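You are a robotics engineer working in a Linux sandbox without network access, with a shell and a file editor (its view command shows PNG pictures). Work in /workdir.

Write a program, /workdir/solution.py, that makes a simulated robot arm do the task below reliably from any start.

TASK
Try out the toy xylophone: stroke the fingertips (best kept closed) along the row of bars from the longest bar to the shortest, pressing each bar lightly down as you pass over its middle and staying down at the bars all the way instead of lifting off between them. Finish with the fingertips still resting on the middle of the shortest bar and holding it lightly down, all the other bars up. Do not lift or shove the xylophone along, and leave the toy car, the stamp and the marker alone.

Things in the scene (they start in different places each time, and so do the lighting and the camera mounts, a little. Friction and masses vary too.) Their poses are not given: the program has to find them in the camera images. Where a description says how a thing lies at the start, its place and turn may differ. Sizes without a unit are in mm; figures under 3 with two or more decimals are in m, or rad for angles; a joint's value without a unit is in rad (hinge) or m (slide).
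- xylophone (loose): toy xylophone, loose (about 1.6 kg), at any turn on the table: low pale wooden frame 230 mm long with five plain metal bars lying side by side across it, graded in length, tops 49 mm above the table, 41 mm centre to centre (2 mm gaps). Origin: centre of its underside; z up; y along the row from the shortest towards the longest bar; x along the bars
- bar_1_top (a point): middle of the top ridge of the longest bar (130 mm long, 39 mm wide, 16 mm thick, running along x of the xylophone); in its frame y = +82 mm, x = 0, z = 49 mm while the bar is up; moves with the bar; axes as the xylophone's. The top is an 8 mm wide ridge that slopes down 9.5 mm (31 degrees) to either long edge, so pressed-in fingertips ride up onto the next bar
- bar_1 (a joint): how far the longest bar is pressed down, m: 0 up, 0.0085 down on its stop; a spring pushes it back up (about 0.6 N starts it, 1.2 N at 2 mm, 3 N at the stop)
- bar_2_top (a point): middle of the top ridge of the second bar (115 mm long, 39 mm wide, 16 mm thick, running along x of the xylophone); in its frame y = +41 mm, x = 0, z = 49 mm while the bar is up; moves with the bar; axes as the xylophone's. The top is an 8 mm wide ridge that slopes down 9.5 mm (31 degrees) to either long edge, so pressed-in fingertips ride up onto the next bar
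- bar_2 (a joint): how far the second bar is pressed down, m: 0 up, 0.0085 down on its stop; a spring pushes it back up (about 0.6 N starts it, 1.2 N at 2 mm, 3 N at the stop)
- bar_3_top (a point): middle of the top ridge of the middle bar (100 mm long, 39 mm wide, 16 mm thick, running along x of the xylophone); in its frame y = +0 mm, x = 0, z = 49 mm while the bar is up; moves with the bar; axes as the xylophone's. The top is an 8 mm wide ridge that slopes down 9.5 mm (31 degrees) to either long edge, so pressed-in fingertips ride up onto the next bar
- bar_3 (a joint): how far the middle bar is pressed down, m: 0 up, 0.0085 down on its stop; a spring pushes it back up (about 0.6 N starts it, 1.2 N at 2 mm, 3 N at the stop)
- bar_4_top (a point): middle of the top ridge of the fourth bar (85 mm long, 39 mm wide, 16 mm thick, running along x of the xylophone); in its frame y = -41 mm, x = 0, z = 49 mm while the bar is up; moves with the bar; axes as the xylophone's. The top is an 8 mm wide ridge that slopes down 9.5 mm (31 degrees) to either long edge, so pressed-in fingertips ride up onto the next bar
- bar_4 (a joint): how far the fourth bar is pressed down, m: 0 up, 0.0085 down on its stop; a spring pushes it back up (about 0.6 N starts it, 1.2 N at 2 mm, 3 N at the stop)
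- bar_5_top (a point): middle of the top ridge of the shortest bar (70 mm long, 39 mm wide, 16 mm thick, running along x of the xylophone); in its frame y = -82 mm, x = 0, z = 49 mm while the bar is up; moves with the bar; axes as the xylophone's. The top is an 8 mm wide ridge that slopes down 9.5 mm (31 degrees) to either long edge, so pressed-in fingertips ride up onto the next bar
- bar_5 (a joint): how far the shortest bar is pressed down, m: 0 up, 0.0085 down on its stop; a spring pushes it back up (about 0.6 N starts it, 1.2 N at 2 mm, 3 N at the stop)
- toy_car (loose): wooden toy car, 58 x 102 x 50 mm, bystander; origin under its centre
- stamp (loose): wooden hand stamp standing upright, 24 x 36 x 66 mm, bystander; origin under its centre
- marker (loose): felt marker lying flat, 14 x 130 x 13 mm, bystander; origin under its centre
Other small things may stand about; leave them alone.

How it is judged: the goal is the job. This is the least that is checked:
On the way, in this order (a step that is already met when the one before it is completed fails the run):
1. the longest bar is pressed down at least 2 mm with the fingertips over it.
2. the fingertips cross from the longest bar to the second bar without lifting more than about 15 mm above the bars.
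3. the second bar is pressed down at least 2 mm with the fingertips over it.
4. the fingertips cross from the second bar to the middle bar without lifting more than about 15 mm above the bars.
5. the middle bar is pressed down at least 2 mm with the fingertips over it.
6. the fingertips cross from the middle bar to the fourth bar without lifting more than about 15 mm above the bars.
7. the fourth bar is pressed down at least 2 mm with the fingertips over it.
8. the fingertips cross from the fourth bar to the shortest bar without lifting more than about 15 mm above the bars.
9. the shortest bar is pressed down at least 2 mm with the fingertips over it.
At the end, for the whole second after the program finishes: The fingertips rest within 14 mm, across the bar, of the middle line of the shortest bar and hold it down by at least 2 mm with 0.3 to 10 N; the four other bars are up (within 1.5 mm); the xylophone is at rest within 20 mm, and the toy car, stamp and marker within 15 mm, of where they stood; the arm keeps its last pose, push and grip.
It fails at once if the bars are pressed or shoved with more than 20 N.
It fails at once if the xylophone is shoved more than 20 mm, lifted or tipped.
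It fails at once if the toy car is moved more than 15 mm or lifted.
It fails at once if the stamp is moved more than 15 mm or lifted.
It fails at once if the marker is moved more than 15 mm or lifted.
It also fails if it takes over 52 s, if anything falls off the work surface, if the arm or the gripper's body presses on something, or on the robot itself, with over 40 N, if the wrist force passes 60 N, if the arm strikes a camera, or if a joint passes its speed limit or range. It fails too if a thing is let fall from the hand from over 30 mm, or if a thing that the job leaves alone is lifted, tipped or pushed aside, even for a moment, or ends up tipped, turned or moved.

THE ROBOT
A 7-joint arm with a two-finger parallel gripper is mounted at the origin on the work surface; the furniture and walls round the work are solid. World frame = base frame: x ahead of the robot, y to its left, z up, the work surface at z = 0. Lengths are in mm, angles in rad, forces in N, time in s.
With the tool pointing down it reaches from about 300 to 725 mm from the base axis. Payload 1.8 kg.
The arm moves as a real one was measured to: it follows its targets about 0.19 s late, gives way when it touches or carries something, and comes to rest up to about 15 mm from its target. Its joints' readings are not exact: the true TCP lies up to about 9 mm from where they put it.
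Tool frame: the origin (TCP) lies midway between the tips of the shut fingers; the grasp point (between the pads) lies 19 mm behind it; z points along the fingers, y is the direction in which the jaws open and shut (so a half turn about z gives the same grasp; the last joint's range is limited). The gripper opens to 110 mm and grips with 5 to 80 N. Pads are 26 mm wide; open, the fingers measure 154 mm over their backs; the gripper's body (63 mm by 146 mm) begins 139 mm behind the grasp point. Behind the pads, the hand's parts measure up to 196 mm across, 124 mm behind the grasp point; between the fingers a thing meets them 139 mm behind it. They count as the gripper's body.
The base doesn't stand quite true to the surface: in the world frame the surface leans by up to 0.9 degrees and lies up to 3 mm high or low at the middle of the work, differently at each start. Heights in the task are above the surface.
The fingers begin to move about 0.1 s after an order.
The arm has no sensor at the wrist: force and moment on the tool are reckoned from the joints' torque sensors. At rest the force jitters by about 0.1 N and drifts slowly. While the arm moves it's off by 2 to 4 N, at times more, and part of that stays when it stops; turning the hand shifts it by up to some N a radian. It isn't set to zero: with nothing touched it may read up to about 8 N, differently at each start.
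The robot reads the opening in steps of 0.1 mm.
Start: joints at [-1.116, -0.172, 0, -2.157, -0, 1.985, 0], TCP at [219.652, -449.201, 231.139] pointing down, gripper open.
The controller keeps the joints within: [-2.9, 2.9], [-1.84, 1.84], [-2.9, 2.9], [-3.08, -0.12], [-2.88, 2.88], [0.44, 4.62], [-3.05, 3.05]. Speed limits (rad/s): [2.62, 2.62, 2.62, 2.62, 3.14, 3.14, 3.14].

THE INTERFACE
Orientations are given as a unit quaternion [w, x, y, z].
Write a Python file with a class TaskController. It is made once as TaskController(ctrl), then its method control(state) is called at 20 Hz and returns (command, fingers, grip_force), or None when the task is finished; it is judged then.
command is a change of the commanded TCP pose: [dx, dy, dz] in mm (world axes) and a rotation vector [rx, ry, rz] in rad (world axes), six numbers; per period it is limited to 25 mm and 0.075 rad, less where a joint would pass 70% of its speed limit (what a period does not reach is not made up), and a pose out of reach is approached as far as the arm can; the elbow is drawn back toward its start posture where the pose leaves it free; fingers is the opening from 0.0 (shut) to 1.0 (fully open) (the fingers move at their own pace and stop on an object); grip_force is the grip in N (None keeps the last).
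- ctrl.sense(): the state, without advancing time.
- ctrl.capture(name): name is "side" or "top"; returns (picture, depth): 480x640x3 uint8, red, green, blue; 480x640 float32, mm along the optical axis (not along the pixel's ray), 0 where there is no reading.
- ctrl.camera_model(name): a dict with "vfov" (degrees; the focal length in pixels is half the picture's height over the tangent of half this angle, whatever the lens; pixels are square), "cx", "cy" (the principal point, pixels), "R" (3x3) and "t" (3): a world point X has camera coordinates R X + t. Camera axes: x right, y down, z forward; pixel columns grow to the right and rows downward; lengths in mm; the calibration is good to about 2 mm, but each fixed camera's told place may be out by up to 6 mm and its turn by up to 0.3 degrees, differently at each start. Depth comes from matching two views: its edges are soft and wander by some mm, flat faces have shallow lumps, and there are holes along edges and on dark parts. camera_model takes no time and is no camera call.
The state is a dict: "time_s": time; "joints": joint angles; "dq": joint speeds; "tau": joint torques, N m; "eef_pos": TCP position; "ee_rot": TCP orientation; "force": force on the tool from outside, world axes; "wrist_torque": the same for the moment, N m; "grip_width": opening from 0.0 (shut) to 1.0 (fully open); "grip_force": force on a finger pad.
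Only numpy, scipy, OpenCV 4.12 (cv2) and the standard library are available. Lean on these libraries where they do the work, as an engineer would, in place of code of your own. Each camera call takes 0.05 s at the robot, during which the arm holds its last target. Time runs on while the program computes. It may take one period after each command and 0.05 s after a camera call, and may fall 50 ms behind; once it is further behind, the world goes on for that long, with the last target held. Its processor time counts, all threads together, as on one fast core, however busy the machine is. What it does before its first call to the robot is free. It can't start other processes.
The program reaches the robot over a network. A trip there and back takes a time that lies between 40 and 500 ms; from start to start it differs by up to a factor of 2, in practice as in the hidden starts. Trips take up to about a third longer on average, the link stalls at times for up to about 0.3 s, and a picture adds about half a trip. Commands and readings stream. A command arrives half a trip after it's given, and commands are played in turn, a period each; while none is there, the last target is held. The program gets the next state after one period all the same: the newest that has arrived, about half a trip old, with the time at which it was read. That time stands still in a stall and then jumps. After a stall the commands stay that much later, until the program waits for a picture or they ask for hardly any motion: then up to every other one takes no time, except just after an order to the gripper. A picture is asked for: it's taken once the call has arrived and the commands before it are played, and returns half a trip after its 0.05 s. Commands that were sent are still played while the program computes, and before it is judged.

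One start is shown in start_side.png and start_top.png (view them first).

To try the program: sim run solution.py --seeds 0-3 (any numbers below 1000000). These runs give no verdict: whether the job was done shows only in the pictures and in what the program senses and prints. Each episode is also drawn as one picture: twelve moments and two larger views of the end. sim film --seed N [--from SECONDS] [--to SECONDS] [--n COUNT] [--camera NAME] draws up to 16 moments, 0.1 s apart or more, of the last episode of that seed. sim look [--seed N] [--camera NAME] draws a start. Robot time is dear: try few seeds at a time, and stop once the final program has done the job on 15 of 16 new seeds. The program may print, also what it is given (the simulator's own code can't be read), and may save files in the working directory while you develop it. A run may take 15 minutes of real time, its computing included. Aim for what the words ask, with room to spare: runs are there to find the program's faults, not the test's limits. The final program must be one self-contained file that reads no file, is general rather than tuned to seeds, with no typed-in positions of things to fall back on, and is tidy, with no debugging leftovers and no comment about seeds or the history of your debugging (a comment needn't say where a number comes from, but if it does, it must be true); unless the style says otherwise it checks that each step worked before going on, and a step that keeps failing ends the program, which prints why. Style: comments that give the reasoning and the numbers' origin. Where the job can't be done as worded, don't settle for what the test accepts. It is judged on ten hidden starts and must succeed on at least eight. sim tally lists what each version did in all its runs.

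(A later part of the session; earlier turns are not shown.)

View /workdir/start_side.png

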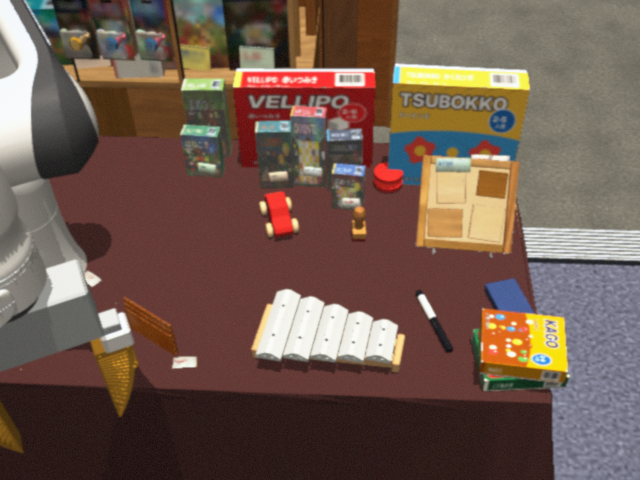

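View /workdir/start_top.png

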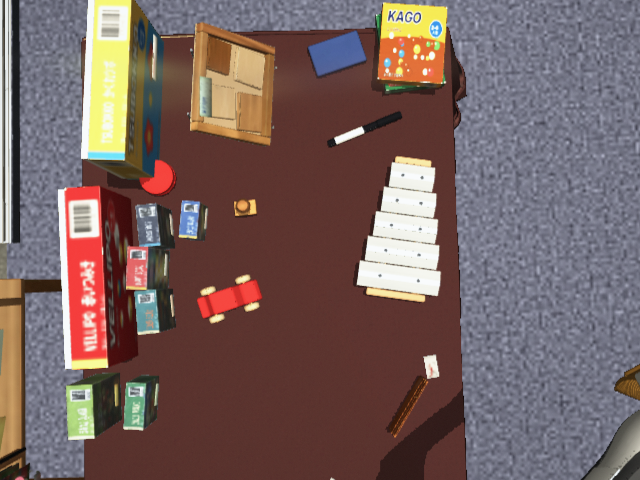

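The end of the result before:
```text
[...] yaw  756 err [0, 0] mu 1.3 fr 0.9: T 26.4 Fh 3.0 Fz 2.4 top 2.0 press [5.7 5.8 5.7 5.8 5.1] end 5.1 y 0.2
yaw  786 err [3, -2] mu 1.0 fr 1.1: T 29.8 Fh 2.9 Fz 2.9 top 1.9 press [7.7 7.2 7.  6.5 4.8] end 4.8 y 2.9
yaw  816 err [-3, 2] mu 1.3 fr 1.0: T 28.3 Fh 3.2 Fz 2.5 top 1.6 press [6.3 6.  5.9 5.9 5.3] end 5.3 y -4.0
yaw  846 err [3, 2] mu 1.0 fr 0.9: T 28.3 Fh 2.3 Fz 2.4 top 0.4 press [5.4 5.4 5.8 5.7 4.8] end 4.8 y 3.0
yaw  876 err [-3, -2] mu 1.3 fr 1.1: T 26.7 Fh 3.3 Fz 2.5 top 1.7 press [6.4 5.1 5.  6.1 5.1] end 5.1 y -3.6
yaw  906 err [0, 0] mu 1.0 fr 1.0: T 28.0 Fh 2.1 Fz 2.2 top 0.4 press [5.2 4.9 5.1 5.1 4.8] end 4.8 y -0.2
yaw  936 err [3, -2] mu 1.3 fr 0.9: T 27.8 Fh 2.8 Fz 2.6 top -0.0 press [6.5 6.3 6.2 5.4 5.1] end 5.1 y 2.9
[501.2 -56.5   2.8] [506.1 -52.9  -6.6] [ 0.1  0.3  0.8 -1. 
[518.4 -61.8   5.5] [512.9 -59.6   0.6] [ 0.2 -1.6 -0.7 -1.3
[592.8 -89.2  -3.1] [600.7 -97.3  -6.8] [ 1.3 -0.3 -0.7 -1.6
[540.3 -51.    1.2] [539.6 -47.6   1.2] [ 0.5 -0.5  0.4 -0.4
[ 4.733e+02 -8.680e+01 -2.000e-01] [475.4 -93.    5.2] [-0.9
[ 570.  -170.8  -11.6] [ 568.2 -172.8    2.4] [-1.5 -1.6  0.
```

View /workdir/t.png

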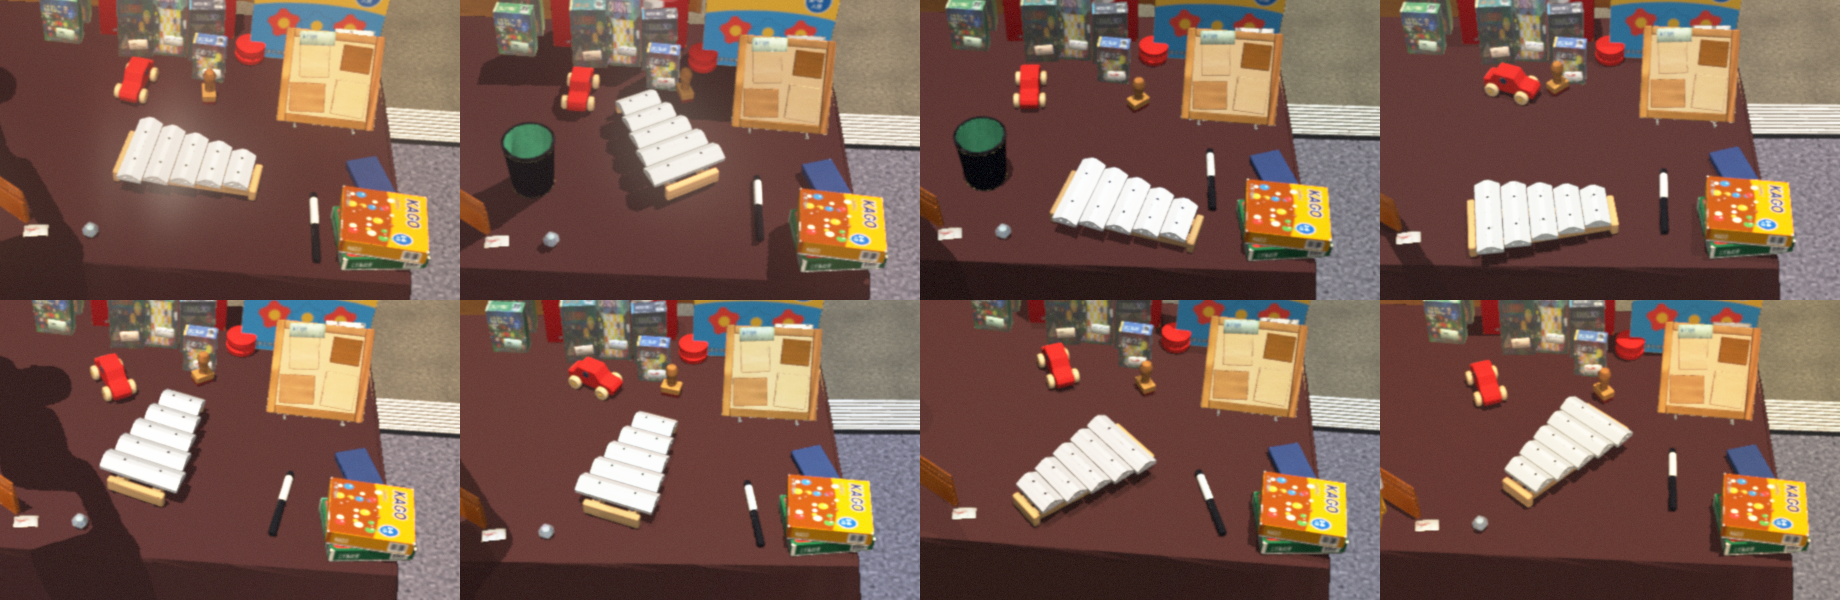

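```bash
cd /workdir; rm data/r_*; cat solution.py devtail.py > dev.py; sim run dev.py --seeds 10-11; for f in data/r_*; do k=${f#data/r_}; k=${k%.pkl}; python3 an.py $k; cp p.png p$k.png; cp t.png t$k.png; done; cat solution.py
```

```text
seed 10: ran (37.06 s, 0.15 s of it while the program computed)
  peaks (forces smoothed over 0.04 s; joint_speed as a share of its limit): {'wrist_N': 3.27, 'joint_speed': 0.21}
  printed:
    tip offset [  7.7 -13.6   3.7]
    t 11.9 [ 3.2 -0.1  0.6 -0.1  0.1] tip [-0.3 82.3 43.3] off [  7.7 -13.6   1.2]
    t 13.2 [ 5.4  0.2  0.1 -0.5  0. ] tip [-0.3 82.2 43.7] off [  7.7 -13.6   1.2]
    t 18.2 [-0.5  4.7  0.3  0.1  0.2] tip [-0.3 40.1 43.9] off [  7.7 -13.6   1. ]
    t 23.1 [-0.1  0.5  5.9  0.4 -0. ] tip [ 0.2 -1.5 43.9] off [  7.7 -13.6   1.4]
    t 28.4 [-0.1 -0.4  0.6  4.9 -0.4] tip [  0.1 -43.1  43.8] off [  7.7 -13.6   1.3]
    t 33.6 [ 0.7 -0.3  1.   0.2  6.8] tip [  0.2 -83.6  43.6] off [  7.7 -13.6   2. ]
    Done: the shortest bar is held 6.3 mm down.
    t 34.8 [ 0.5 -0.7  0.4 -0.3  6.3] tip [  0.3 -83.6  43. ] off [  7.7 -13.6   2.1]
    t 34.8 [ 0.5 -0.7  0.4 -0.3  6.3] tip [  0.3 -83.6  43. ] off [  7.7 -13.6   2.1]
    key 1648 lag 0.31 row [503. -48.   3.] 81
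seed 11: ran (36.37 s, 0.17 s of it while the program computed)
  peaks (forces smoothed over 0.04 s; joint_speed as a share of its limit): {'wrist_N': 3.05, 'joint_speed': 0.31}
  printed:
    tip offset [ 4.4 -5.4 -0.2]
    t 12.2 [ 6.6  0.8 -0.6  0.3  0.4] tip [-0.3 82.3 43.8] off [ 4.4 -5.4  0.5]
    t 17.4 [ 0.7  4.3 -0.5  1.2 -0.5] tip [ 0.5 39.3 44.2] off [ 4.4 -5.4  0.3]
    t 22.6 [0.3 0.6 4.3 0.2 0.3] tip [ 0.6 -1.8 44. ] off [ 4.4 -5.4 -0.1]
    t 27.6 [ 0.3  0.8  0.3  5.1 -1.1] tip [  0.5 -41.9  44. ] off [ 4.4 -5.4 -0. ]
    t 32.6 [0.1 0.1 0.3 0.9 5.9] tip [  0.5 -82.7  44.1] off [ 4.4 -5.4  0.5]
    Done: the shortest bar is held 5.8 mm down.
    t 33.9 [0.7 0.5 0.3 0.4 5.8] tip [  0.4 -82.7  43.6] off [ 4.4 -5.4  0.7]
    t 33.9 [0.7 0.5 0.3 0.4 5.8] tip [  0.4 -82.7  43.6] off [ 4.4 -5.4  0.7]
    key 1335 lag 0.32 row [525.  27.   0.] -150
seed 10 drawn, picture: /workdir/pics/film_18_10.png
seed 11 drawn, picture: /workdir/pics/film_18_11.png
2 run
  1335 bar 2 pin press [ 0. -0.] slide [-0. -0.] tip [14.8 30.2 75.9]
  1335 bar 1 pin press [6.9 5.8] slide [0. 0.] tip [-0.3 82.3 43.8]
  1335 bar 2 pin press [5.5 4. ] slide [ 0.  -0.1] tip [ 0.5 39.3 44.2]
  1335 bar 3 pin press [5.9 4.5] slide [-0. -0.] tip [ 0.6 -1.8 44. ]
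  1335 bar 4 pin press [4.6 5.3] slide [-0.  0.] tip [  0.5 -41.9  44. ]
  1335 bar 5 pin press [-1.3  5.5] slide [-0. -0.] tip [  0.5 -82.7  44.1]
  1335 bar 5 pin press [-2.   5.4] slide [ 0. -0.] tip [  0.4 -82.7  43.6]
  1335 bar 5 pin press [-0.7  5.4] slide [ 0. -0.] tip [  0.4 -82.7  43.4]
  1648 bar 3 pin press [-0.8  5.5] slide [0. 0.] tip [-29.1  -8.5  78.9]
  1648 bar 1 pin press [3.7 7. ] slide [ 0. -0.] tip [-0.3 82.3 43.3]
  1648 bar 1 pin press [5.8 3.5] slide [ 0. -0.] tip [-0.3 82.2 43.7]
  1648 bar 2 pin press [ 5.6 10.1] slide [0. 0.] tip [-0.3 40.1 43.9]
  1648 bar 3 pin press [6.6 5.4] slide [0. 0.] tip [ 0.2 -1.5 43.9]
  1648 bar 4 pin press [6.4 1.8] slide [0. 0.] tip [  0.1 -43.1  43.8]
  1648 bar 5 pin press [ 7.2 11. ] slide [ 0. -0.] tip [  0.2 -83.6  43.6]
  1648 bar 5 pin press [ 7.2 12.5] slide [ 0. -0.] tip [  0.3 -83.6  43. ]
  1648 bar 5 pin press [ 6.9 13.3] slide [-0. -0.] tip [  0.2 -83.6  42.8]
"""Stroke the shut fingertips along a toy xylophone, longest bar to shortest.

1. The top camera finds the xylophone; the side camera refines its pose.
2. The side camera also finds the fingertips. With hand and bars measured in the
   same camera, its calibration error and the arm's reading error drop out.
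3. The fingertips press the longest bar, then follow the bars' contour: off the ridge,
   through the dip, brushing up the next flank, and down again on the next ridge.
   They grip too well to be dragged up a flank while pressing: on its 31 degrees
   that takes some 10 N sideways, enough to risk shoving the toy.
4. The bars' 1 to 3 N are lost in the force reading of the moving arm, so each
   press is measured with the side camera's depth, and the height put right.

Lengths are in mm. "Row frame" is the xylophone's own frame, as in the task.
"""
import cv2
import numpy as np
from scipy import ndimage
from scipy.spatial.transform import Rotation

PERIOD = 0.05

# The xylophone, from the task's description.
BAR_Y = np.array([82.0, 41.0, 0.0, -41.0, -82.0])
BAR_LENGTH = np.array([130.0, 115.0, 100.0, 85.0, 70.0])
BAR_WIDTH = 39.0
BAR_PITCH = 41.0
RIDGE_Z = 49.0
RIDGE_HALF_WIDTH = 4.0
FLANK_SLOPE = 9.5 / 15.5
# Each ridge carries two dark pins; their spacing was measured in a top picture.
PINS = np.array([[side * (length / 4 - 2), y, RIDGE_Z]
                 for y, length in zip(BAR_Y, BAR_LENGTH) for side in (-1, 1)])

# Heights of the fingertips, relative to the untouched ridges.
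HOVER = 25.0                # more than the camera's and the arm's height errors together
CREST = 0.5                 # on reaching a ridge: level with it, given the height's noise
DIP = -7.5                  # between two bars, whose edges lie at -9.5
PRESS = 5.0                 # midway between the 2 mm that count and the stop at 8.5; about 2 N
PRESS_OK = (3.7, 7.2)       # inside those two by twice the measurement's noise of 0.6

STROKE_SPEED = 12.0         # mm/s; with the arm's lag, a catch is noticed within 4 mm
PRESS_SPEED = 8.0           # mm/s
PAD_HALF_WIDTH = 13.0       # pads are 26 mm wide
GRIP = 30.0                 # N, well above the forces of the stroke: the jaws stay shut
FORCE_LIMIT = 13.0          # N; 20 N is forbidden and the reading is off by 4 N or more

# Position loop.
ARM_LAG = 0.19              # s; the link's round trip comes on top
GAIN_TIMES_LAG = 0.45       # an integral loop round a delay begins to ring above 0.5
DEADBAND = 0.15             # keeps the loop from hunting against the joints' friction
TRIM_LIMIT = 15.0           # the arm's greatest resting error

# The arm's links as modified Denavit-Hartenberg rows (a in m, d in m, twist): those of
# a Franka arm, which reproduce the TCP readings exactly.
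LINKS = [(0, 0.333, 0), (0, 0, -np.pi / 2), (0, 0.316, np.pi / 2), (0.0825, 0, np.pi / 2),
         (-0.0825, 0.384, -np.pi / 2), (0, 0, np.pi / 2), (0.088, 0, np.pi / 2)]
FLANGE, TCP = 0.107, 0.3483     # m along the last joint's axis
# The arm acts as springs at the joints and at the flange, pulling against dry friction
# in the joints. Fitted to slow moves in free air, which it predicts to about 1 mm,
# and scaled to the 0.7 N/mm measured when pressing on a bar.
JOINT_SPRINGS = np.diag([38.0, 29.0, 48.0, 24.0, 34.0, 24.0, 9.6])      # N m/rad
FLANGE_SPRINGS = np.diag([400.0, 400.0, 400.0, 14.0, 14.0, 14.0])       # N/m, N m/rad
JOINT_FRICTION = np.array([0.63, 0.99, 0.49, 0.79, 0.78, 0.73, 0.33])   # N m


class Failure(Exception):
    """A step did not work and cannot be put right."""


class Overload(Failure):
    """The fingertips met more force than the job can explain."""


class Camera:
    """Pinhole model of one of the fixed cameras."""

    def __init__(self, model):
        self.R, self.t = np.array(model["R"]), np.array(model["t"])
        self.focal = 240 / np.tan(np.radians(model["vfov"]) / 2)
        self.centre = np.array([model["cx"], model["cy"]])
        self.position = -self.R.T @ self.t
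        self.rays = self.ray(np.dstack(np.meshgrid(np.arange(640), np.arange(480))))

    def ray(self, pixel):
        """World direction through a pixel, per mm of depth."""
        return ((pixel - self.centre) / self.focal) @ self.R[:2] + self.R[2]

    def project(self, point):
        local = point @ self.R.T + self.t
        return self.centre + self.focal * local[..., :2] / local[..., 2:]

    def cloud(self, depth, window=np.s_[:, :]):
        """World point of each pixel in the window; NaN where depth has a hole."""
        depth = np.where(depth[window] > 0, depth[window], np.nan)
        return self.position + self.rays[window] * depth[..., None]

    def cast(self, pixel, point, normal):
        """Where the rays through the pixels meet a plane."""
        ray = self.ray(pixel)
        return self.position + ray * ((point - self.position) @ normal / (ray @ normal))[..., None]

    def window(self, points, margin):
        """Slices of the part of the picture that holds the given world points."""
        pixels = self.project(points)
        low = np.maximum(pixels.min(axis=0) - margin, 0).astype(int)
        high = (pixels.max(axis=0) + margin).astype(int)
        return np.s_[low[1]:high[1], low[0]:high[0]]


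class Row:
    """Pose of the xylophone: turned by `yaw`, on a surface with the given normal."""

    def __init__(self, origin, normal, yaw):
        across = np.cross(normal, [np.cos(yaw), np.sin(yaw), 0.0])
        across /= np.linalg.norm(across)
        self.axes = np.column_stack([np.cross(across, normal), across, normal])
        self.origin, self.normal, self.yaw = origin, normal, yaw

    def to_world(self, point):
        return self.origin + np.asarray(point, float) @ self.axes.T

    def to_row(self, point):
        return (point - self.origin) @ self.axes


def fit_surface(cloud):
    """A point on the work surface and its normal, by trimmed least squares."""
    points = cloud[::4, ::4].reshape(-1, 3)
    points = points[abs(points[:, 2]) < 25]
    if len(points) < 1000:
        raise Failure("the work surface is not in view")
    design = np.column_stack([points[:, :2], np.ones(len(points))])
    plane = np.array([0.0, 0.0, np.median(points[:, 2])])
    for tolerance in (10, 7, 5, 5, 5):
        near = abs(points[:, 2] - design @ plane) < tolerance
        plane = np.linalg.lstsq(design[near], points[near, 2], rcond=None)[0]
    normal = np.array([-plane[0], -plane[1], 1.0])
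    return np.array([0.0, 0.0, plane[2]]), normal / np.linalg.norm(normal)


def greyness(picture):
    """Weakest over strongest colour: near 1 on the bars, 0.3 on the ochre fingers."""
    return 1 - cv2.cvtColor(picture, cv2.COLOR_RGB2HSV)[..., 1] / np.float32(255)


def find_row(camera, picture, depth):
    """Find the bars from above: a colourless patch of the right height and outline."""
    cloud = camera.cloud(depth)
    surface, normal = fit_surface(cloud)
    height = (cloud - surface) @ normal
    mask = (abs(height - 45) < 15) & (greyness(picture) > 0.7)
    mask = cv2.morphologyEx(mask.astype(np.uint8), cv2.MORPH_CLOSE, np.ones((5, 5), np.uint8))
    count, labels, stats, _ = cv2.connectedComponentsWithStats(mask)

    # Centroid, and spread along x and y, of five rectangles of the bars' sizes.
    weights = BAR_LENGTH / BAR_LENGTH.sum()
    centroid_y = weights @ BAR_Y
    spread = np.sqrt([weights @ BAR_LENGTH ** 2 / 12,
                      weights @ (BAR_Y - centroid_y) ** 2 + BAR_WIDTH ** 2 / 12])
    outline_z = 44.0        # halfway up the flanks
    for label in 1 + np.flatnonzero(stats[1:count, cv2.CC_STAT_AREA] > 2000):
        pixels = np.argwhere(labels == label)[:, ::-1]
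        points = camera.cast(pixels, surface + outline_z * normal, normal)
        centroid = points.mean(axis=0)
        variances, directions = np.linalg.eigh(np.cov(points.T))
        if np.abs(np.sqrt(variances[1:]) - spread).max() > 4:
            continue
        along = directions[:, 2]
        # The patch's thin tail is the short end; y points away from it.
        if np.mean(((points - centroid) @ along) ** 3) > 0:
            along = -along
        origin = centroid - centroid_y * along - outline_z * normal
        return Row(origin, normal, np.arctan2(-along[0], along[1]))
    raise Failure("no xylophone found in the top picture")


def pin_correction(camera, picture, row):
    """Move in the plane of the ridges that puts `row` on the pins; None if unseen."""
    brightness = np.log(picture.mean(axis=2, dtype=np.float32) + 5)   # alike in light and shade
    brightness = cv2.GaussianBlur(brightness, (0, 0), 0.6)
    # A pin, 3 pixels across, is darker than all round it; a gap between bars is not.
    ring = cv2.circle(np.zeros((7, 7), np.uint8), (3, 3), 3, 1)
    spots = np.clip(cv2.erode(brightness, ring) - brightness, 0, 0.3)
    reach = 14              # pixels, 23 mm: both cameras' calibration errors together
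    size = (2 * reach + 1, 2 * reach + 1)
    votes = np.mean([cv2.getRectSubPix(spots, size, (float(u), float(v)))
                     for u, v in camera.project(row.to_world(PINS))], axis=0)
    # Glare can make the pins faint, so ask for a single clear peak rather than a strong one.
    peaks, count = ndimage.label(votes > 0.6 * votes.max())
    if count != 1 or votes.max() < 0.008:
        return None
    shift = np.array(ndimage.center_of_mass(votes, peaks))[::-1] - reach
    middle = row.to_world([0, 0, RIDGE_Z])
    return camera.cast(camera.project(middle) + shift, middle, row.normal) - middle


def refine_row(camera, shots, row):
    """Restate the xylophone's pose as the side camera sees it."""
    surface, normal = np.mean([fit_surface(camera.cloud(depth)) for _, depth in shots], axis=0)
    origin = row.origin + ((surface - row.origin) @ normal) * normal
    # Each camera has its own tilt error, so their mean is nearer the truth.
    normal = (normal + row.normal) / np.linalg.norm(normal + row.normal)
    picture = np.mean([picture for picture, _ in shots], axis=0)
    correction = pin_correction(camera, picture, Row(origin, normal, row.yaw))
    if correction is None:
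        raise Failure("the side camera does not show the bars where the top camera does")
    return Row(origin + correction, normal, row.yaw)


def find_fingertips(camera, shots, tcp, tool):
    """Where the camera sees the TCP that the arm reads as `tcp`; None if unseen.

    The shut fingers must turn their flat side, a triangle, to the camera, with
    the bars behind its apex. Depth gives that side's plane and colour the apex.
    """
    facing = tool[:, 0] * np.sign(tool[:, 0] @ (camera.position - tcp))
    window = camera.window(np.array([tcp, tcp - 60 * tool[:, 2]]), 35)
    corner = np.array([window[1].start, window[0].start])
    picture = np.mean([picture[window] for picture, _ in shots], axis=0).astype(np.uint8)
    clouds = np.array([camera.cloud(depth, window) for _, depth in shots])

    hsv = cv2.cvtColor(picture, cv2.COLOR_RGB2HSV)
    ochre = cv2.inRange(hsv, (10, 110, 30), (30, 255, 255)) > 0
    # The frame and the stamp are ochre too, but well behind the fingers.
    near = (abs((clouds - tcp) @ facing - PAD_HALF_WIDTH) < 22).any(axis=0)
    face = ndimage.binary_erosion(ochre & near, iterations=5)   # clear of depth's soft edges
    labels, count = ndimage.label(face)
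    if count == 0:
        return None
    face = labels == 1 + np.bincount(labels[face] - 1).argmax()
    if face.sum() < 150:
        return None
    plane = tcp + np.nanmedian((clouds[:, face] - tcp) @ facing) * facing

    # Follow the colour from the face down to the apex, in tool coordinates.
    outline = ndimage.binary_dilation(face, iterations=18, mask=ochre)
    points = (camera.cast(np.argwhere(outline)[:, ::-1] + corner, plane, facing) - plane) @ tool
    # The apex itself is blurred, so take the centroid of the last 150 square mm. Touching
< truncated lines 286-323 >
...r in range(len(BAR_Y))])


def surface_height(y):
    """Height of the untouched bars' tops at y along the row, relative to their ridges."""
    return -FLANK_SLOPE * max(np.abs(y - BAR_Y).min() - RIDGE_HALF_WIDTH, 0)


def bar_force(press):
    """Force of a bar's spring, N: 0.6 to start it and 0.3 more per mm, eased in over 1 mm."""
    return 0.6 * np.clip(press, 0, 1) + 0.3 * max(press, 0)


def orientation(state):
    return Rotation.from_quat(np.roll(state["ee_rot"], -1))


def pointing_down(yaw):
    """Tool orientation with the fingers straight down and tool x at `yaw`."""
    return Rotation.from_euler("xz", [np.pi, yaw])


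def nearest_half_turn(angle, reference):
    """`angle` give or take half turns, as near to `reference` as it gets."""
    return reference + (angle - reference + np.pi / 2) % np.pi - np.pi / 2


def jacobians(joints):
    """Jacobians of the flange and of the TCP, in m and rad."""
    frame, origins, axes = np.eye(4), [], []
    for (a, d, twist), angle in zip(LINKS, joints):
        ct, st, c, s = np.cos(twist), np.sin(twist), np.cos(angle), np.sin(angle)
        frame = frame @ [[c, -s, 0, a], [s * ct, c * ct, -st, -d * st],
                         [s * st, c * st, ct, d * ct], [0, 0, 0, 1]]
        origins.append(frame[:3, 3])
        axes.append(frame[:3, 2])
    return [np.hstack([np.cross(axes, origins[-1] + reach * axes[-1] - origins), axes]).T
            for reach in (FLANGE, TCP)]


class Arm:
    """Turns wanted TCP poses into commands that the soft, sticky arm really follows.

    Left to itself it loses some 9 mm at each reversal, twice the depth of a press. So the
    command leads the goal by the stretch that friction and the press will cause, and a
    slow integral loop on the position reading takes out the rest.
    """

    def __init__(self, state):
        self.goal, self.turn = np.array(state["eef_pos"]), orientation(state)
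        self.sent, self.sent_turn = self.goal, self.turn
        self.lag = ARM_LAG              # s from a command to the reading that shows it
        self.trim = np.zeros(3)         # the integral loop's share of the command
        self.sliding = np.zeros(7)      # way each joint is being moved, -1 to 1
        self.trail = [(state["time_s"], self.goal)]     # recent goals, to allow for the lag

    def error(self, state):
        """Where the TCP should be by the time of this reading, less where it is."""
        times, goals = zip(*self.trail)
        due = [np.interp(state["time_s"] - self.lag, times, axis) for axis in np.transpose(goals)]
        return due - state["eef_pos"]

    def command(self, state, goal, turn, push, servo):
        """One period's command, for a pose at which the TCP pushes down with `push` N."""
        trim = self.trim
        if servo:
            error = np.clip(self.error(state), -3, 3)
            error -= np.clip(error, -DEADBAND, DEADBAND)
            # Sideways, an error at a bar is the fingertips' grip on it: winding up
            # against that would only make them jump when they come free.
            error[:2] *= 0.0 if push > 0.6 else 0.5
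            gain = GAIN_TIMES_LAG / self.lag
            trim = np.clip(trim + gain * PERIOD * error, -TRIM_LIMIT, TRIM_LIMIT)
        self.trail = self.trail[-20:] + [(state["time_s"], goal)]

        flange, tcp = jacobians(state["joints"])
        move = np.r_[(goal + trim - self.goal - self.trim) / 1000, (turn * self.turn.inv()).as_rotvec()]
        # A joint counts as reversed after 1 mrad, and no sooner than in three periods,
        # which keeps the command's jump inside the limits of a period.
        change = np.clip(np.linalg.pinv(tcp) @ move / 0.0005, -0.7, 0.7)
        self.sliding = np.clip(self.sliding + change, -1, 1)
        # Nine tenths of the friction: too much would make the joints run away ahead.
        torque = 0.9 * JOINT_FRICTION * self.sliding - push * tcp[2]
        lead = tcp @ np.linalg.solve(JOINT_SPRINGS + flange.T @ FLANGE_SPRINGS @ flange, torque)

        sent, sent_turn = goal + trim + 1000 * lead[:3], Rotation.from_rotvec(lead[3:]) * turn
        command = np.r_[sent - self.sent, (sent_turn * self.sent_turn.inv()).as_rotvec()]
        self.goal, self.turn, self.trim = goal, turn, trim
        self.sent, self.sent_turn = sent, sent_turn
        return command


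class TaskController:
    """Plays the job as a generator that yields one arm command per period."""

    def __init__(self, ctrl):
        self.ctrl = ctrl
        self.top = Camera(ctrl.camera_model("top"))
        self.side = Camera(ctrl.camera_model("side"))
        self.steps = self.job()
        self.state = self.arm = self.row = self.gauge = None
        self.offset = np.zeros(3)       # arm's reading minus side camera's, at the TCP
        self.place = None               # wanted (y along the row, height over the ridges)
        self.trips = []                 # measured round trips of the link, s
        self.force_zero = None          # force reading in free air above the bars
        self.overloads = 0              # successive readings over the force limit

    def control(self, state):
        stalled = self.state is not None and state["time_s"] <= self.state["time_s"]
        self.state = state
        if self.arm is None:
            self.arm = Arm(state)
        if stalled:                     # no news from the arm: do not move on blind
            return np.zeros(6), 0.0, GRIP
        try:
            self.watch_force()
            return next(self.steps), 0.0, GRIP
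        except StopIteration:
            return None
        except Overload as failure:
            print("Backing off and giving up:", failure)
            self.force_zero = None
            self.steps = self.travel(self.arm.goal + [0, 0, HOVER], self.arm.turn)
            return next(self.steps), 0.0, GRIP
        except Failure as failure:
            print("Giving up:", failure)
            return None

    def watch_force(self):
        if self.force_zero is None:
            return
        force = np.linalg.norm(self.state["force"] - self.force_zero)
        self.overloads = self.overloads + 1 if force > FORCE_LIMIT else 0
        if self.overloads >= 2:         # a single sample may be noise
            raise Overload(f"the fingertips met {force:.0f} N")

    # Motion

    def travel(self, goal, turn):
        """Smooth move through free air, well inside the arm's speed limits."""
        start, start_turn = self.arm.goal, self.arm.turn
        swing = (turn * start_turn.inv()).as_rotvec()
        duration = max(np.linalg.norm(goal - start) / 170, np.linalg.norm(swing) / 0.7, 0.8)
        for u in np.linspace(0, 1, int(duration / PERIOD) + 1)[1:]:
            u = u * u * (3 - 2 * u)
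            yield self.arm.command(self.state, start + u * (goal - start),
                                   Rotation.from_rotvec(u * swing) * start_turn, 0.0, servo=False)

    def pause(self, duration):
        for _ in range(round(duration / PERIOD)):
            yield np.zeros(6)

    def reading_at(self, y, height):
        """Arm reading that puts the fingertips on the row's centre line."""
        return self.row.to_world([0, y, RIDGE_Z + height]) + self.offset

    def tip(self):
        """The fingertips' present (y along the row, height over the ridges)."""
        return self.row.to_row(self.ctrl.sense()["eef_pos"] - self.offset)[1:] - [0, RIDGE_Z]

    def step(self, y, height):
        """Command for one period of the stroke."""
        self.place = np.array([y, height])
        push = bar_force(surface_height(y) - height)
        return self.arm.command(self.state, self.reading_at(y, height), self.arm.turn, push, servo=True)

    def glide(self, y, height, speed):
        """Slow straight move in the upright plane along the row."""
        count = int(np.ceil(np.linalg.norm([y, height] - self.place) / (speed * PERIOD)))
        for place in np.linspace(self.place, [y, height], count + 1)[1:]:
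            yield self.step(*place)

    def hold(self, duration):
        for _ in range(round(duration / PERIOD)):
            yield self.step(*self.place)

    # The job

    def look(self, count):
        """Side pictures. Depth's lumps differ from one to the next, so several are averaged."""
        shots = []
        for _ in range(count):
            before = self.ctrl.sense()["time_s"]
            shots.append(self.ctrl.capture("side"))
            # A picture takes 0.05 s and a trip and a half, which tells how slow the link is.
            self.trips.append(max(self.ctrl.sense()["time_s"] - before - 0.05, 0) / 1.5)
        self.arm.lag = ARM_LAG + PERIOD + np.median(self.trips)
        return shots

    def locate(self):
        """Find the xylophone and record its untouched bars, with the arm out of the way."""
        for attempts_left in (2, 1, 0):
            try:
                row = find_row(self.top, *self.ctrl.capture("top"))
                shots = self.look(5)
                self.row = refine_row(self.side, shots, row)
                self.gauge = PressGauge(self.side, self.row, shots)
                return
            except Failure:
                if not attempts_left:
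                    raise

    def calibrate(self, yaw):
        """Show the side camera the fingertips against the bars, and learn the offset."""
        middle = self.row.to_world([0, 0, RIDGE_Z])
        sight = self.side.position - middle
        spot = middle + sight * (HOVER + 10) / sight[2]
        # Cross the table at the start height, above whatever stands on it.
        yield from self.travel(np.r_[spot[:2], self.arm.goal[2]], pointing_down(yaw))
        yield from self.travel(spot, self.arm.turn)
        for _ in range(3):
            yield from self.pause(0.7)
            if self.state["grip_width"] > 0.03:
                problem = "the fingers do not shut"
                continue
            shots = self.look(4)
            state = self.ctrl.sense()
            tcp = state["eef_pos"]
            seen = find_fingertips(self.side, shots, tcp, orientation(state).as_matrix())
            # The arm's 9 mm and the camera's 6 mm and 0.3 degrees come to 22 mm at worst.
            if seen is not None and np.linalg.norm(tcp - seen) < 24:
                self.offset = tcp - seen
                return
            problem = "the side camera does not find the fingertips"
        raise Failure(problem)

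    def cross_to(self, bar):
        """Slide off the pressed bar, through the dip, and up onto the next bar's ridge."""
        y = BAR_Y[bar]
        dip = y + BAR_PITCH / 2
        # At the depth of the press until the bar has come back up, then down its flank.
        yield from self.glide(dip + 8, -PRESS - 1, STROKE_SPEED)
        yield from self.glide(dip, DIP, STROKE_SPEED)

        # Climb the next flank, just brushing it. Fingertips that catch on it fall behind;
        # eased upwards, they come free before much force has built up.
        ease = 0.0
        for _ in range(round(5 / PERIOD)):
            along = max(self.place[0] - STROKE_SPEED * PERIOD, y)
            behind = -self.arm.error(self.state) @ self.row.axes[:, 1]
            if behind > 1.5:
                ease = min(ease + 4 * PERIOD, 4 if along == y else 2)
            height = np.interp(along, [y + RIDGE_HALF_WIDTH + 1, dip], [CREST, DIP])
            yield self.step(along, height + ease)
            if along == y and abs(self.tip()[0] - y) < 1.5:
                return
        raise Failure(f"the fingertips do not get onto the middle of bar {bar + 1}")

    def press(self, bar, pictures=2):
        """Press the bar under the fingertips until it is seen lightly down; return the pictures."""
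        start_height = self.offset[2]
        for _ in range(6):
            yield from self.glide(BAR_Y[bar], -PRESS, PRESS_SPEED)
            yield from self.hold(0.3)
            shots = self.look(pictures)
            press = self.gauge.measure(shots)[bar]
            if np.isnan(press):
                continue
            # The bar is as far down as the fingertips are; any difference is an error in
            # the height taken for the ridges. A small one is half noise, so heed half of it.
            good = PRESS_OK[0] <= press <= PRESS_OK[1]
            change = np.clip(press + self.tip()[1], -3, 3) * (0.5 if good else 1.0)
            self.offset = self.offset + [0, 0, change]
            self.place = self.place - [0, change]       # the same point, in the new terms
            if good:
                return shots
            if abs(self.offset[2] - start_height) > 10:
                break
        raise Failure(f"bar {bar + 1} is not seen lightly down (last measured: {press:.1f} mm)")

    def finish(self):
        """Let the arm settle on the shortest bar, and check what must hold at the end."""
        last = len(BAR_Y) - 1
        yield from self.hold(0.5)
        if abs(self.tip()[0] - BAR_Y[last]) > RIDGE_HALF_WIDTH:
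            # Off the ridge. Pressed fingertips will not slide back up, so unload them first.
            yield from self.glide(BAR_Y[last], CREST + 2, PRESS_SPEED)
            yield from self.hold(1.5)
        shots = yield from self.press(last, pictures=4)
        presses = self.gauge.measure(shots)
        moved = pin_correction(self.side, np.mean([picture for picture, _ in shots], axis=0), self.row)
        if moved is not None and np.linalg.norm(moved) > 8:
            raise Failure(f"the xylophone has moved by {np.linalg.norm(moved):.0f} mm")
        if abs(self.tip()[0] - BAR_Y[last]) > 8:
            raise Failure("the fingertips have slipped off the middle of the shortest bar")
        if np.any(presses[:last] > 2.0):        # the 1.5 mm allowed, and the noise
            raise Failure(f"another bar is still down (presses: {presses.round(1)} mm)")
        print(f"Done: the shortest bar is held {presses[last]:.1f} mm down.")

    def job(self):
        self.locate()

        # The shut fingertips are a thin edge along tool x. Laid along the bars it touches
        # one bar at a time. Of the two such turns, take the one nearer mid-range of joint 7,
        # and then the nearer of the two that show the camera the fingers' flat side.
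        yaw = nearest_half_turn(self.row.yaw, np.arctan2(self.row.origin[1], self.row.origin[0]))
        view = self.side.position - self.row.origin
        yield from self.calibrate(nearest_half_turn(np.arctan2(view[1], view[0]), yaw))

        self.place = np.array([BAR_Y[0], HOVER])
        yield from self.travel(self.reading_at(*self.place), pointing_down(yaw))
        yield from self.pause(0.3)
        self.force_zero = np.array(self.state["force"])
        yield from self.glide(BAR_Y[0], CREST, STROKE_SPEED)
        yield from self.press(0)
        for bar in range(1, len(BAR_Y)):
            yield from self.cross_to(bar)
            yield from self.press(bar)
        yield from self.finish()
```

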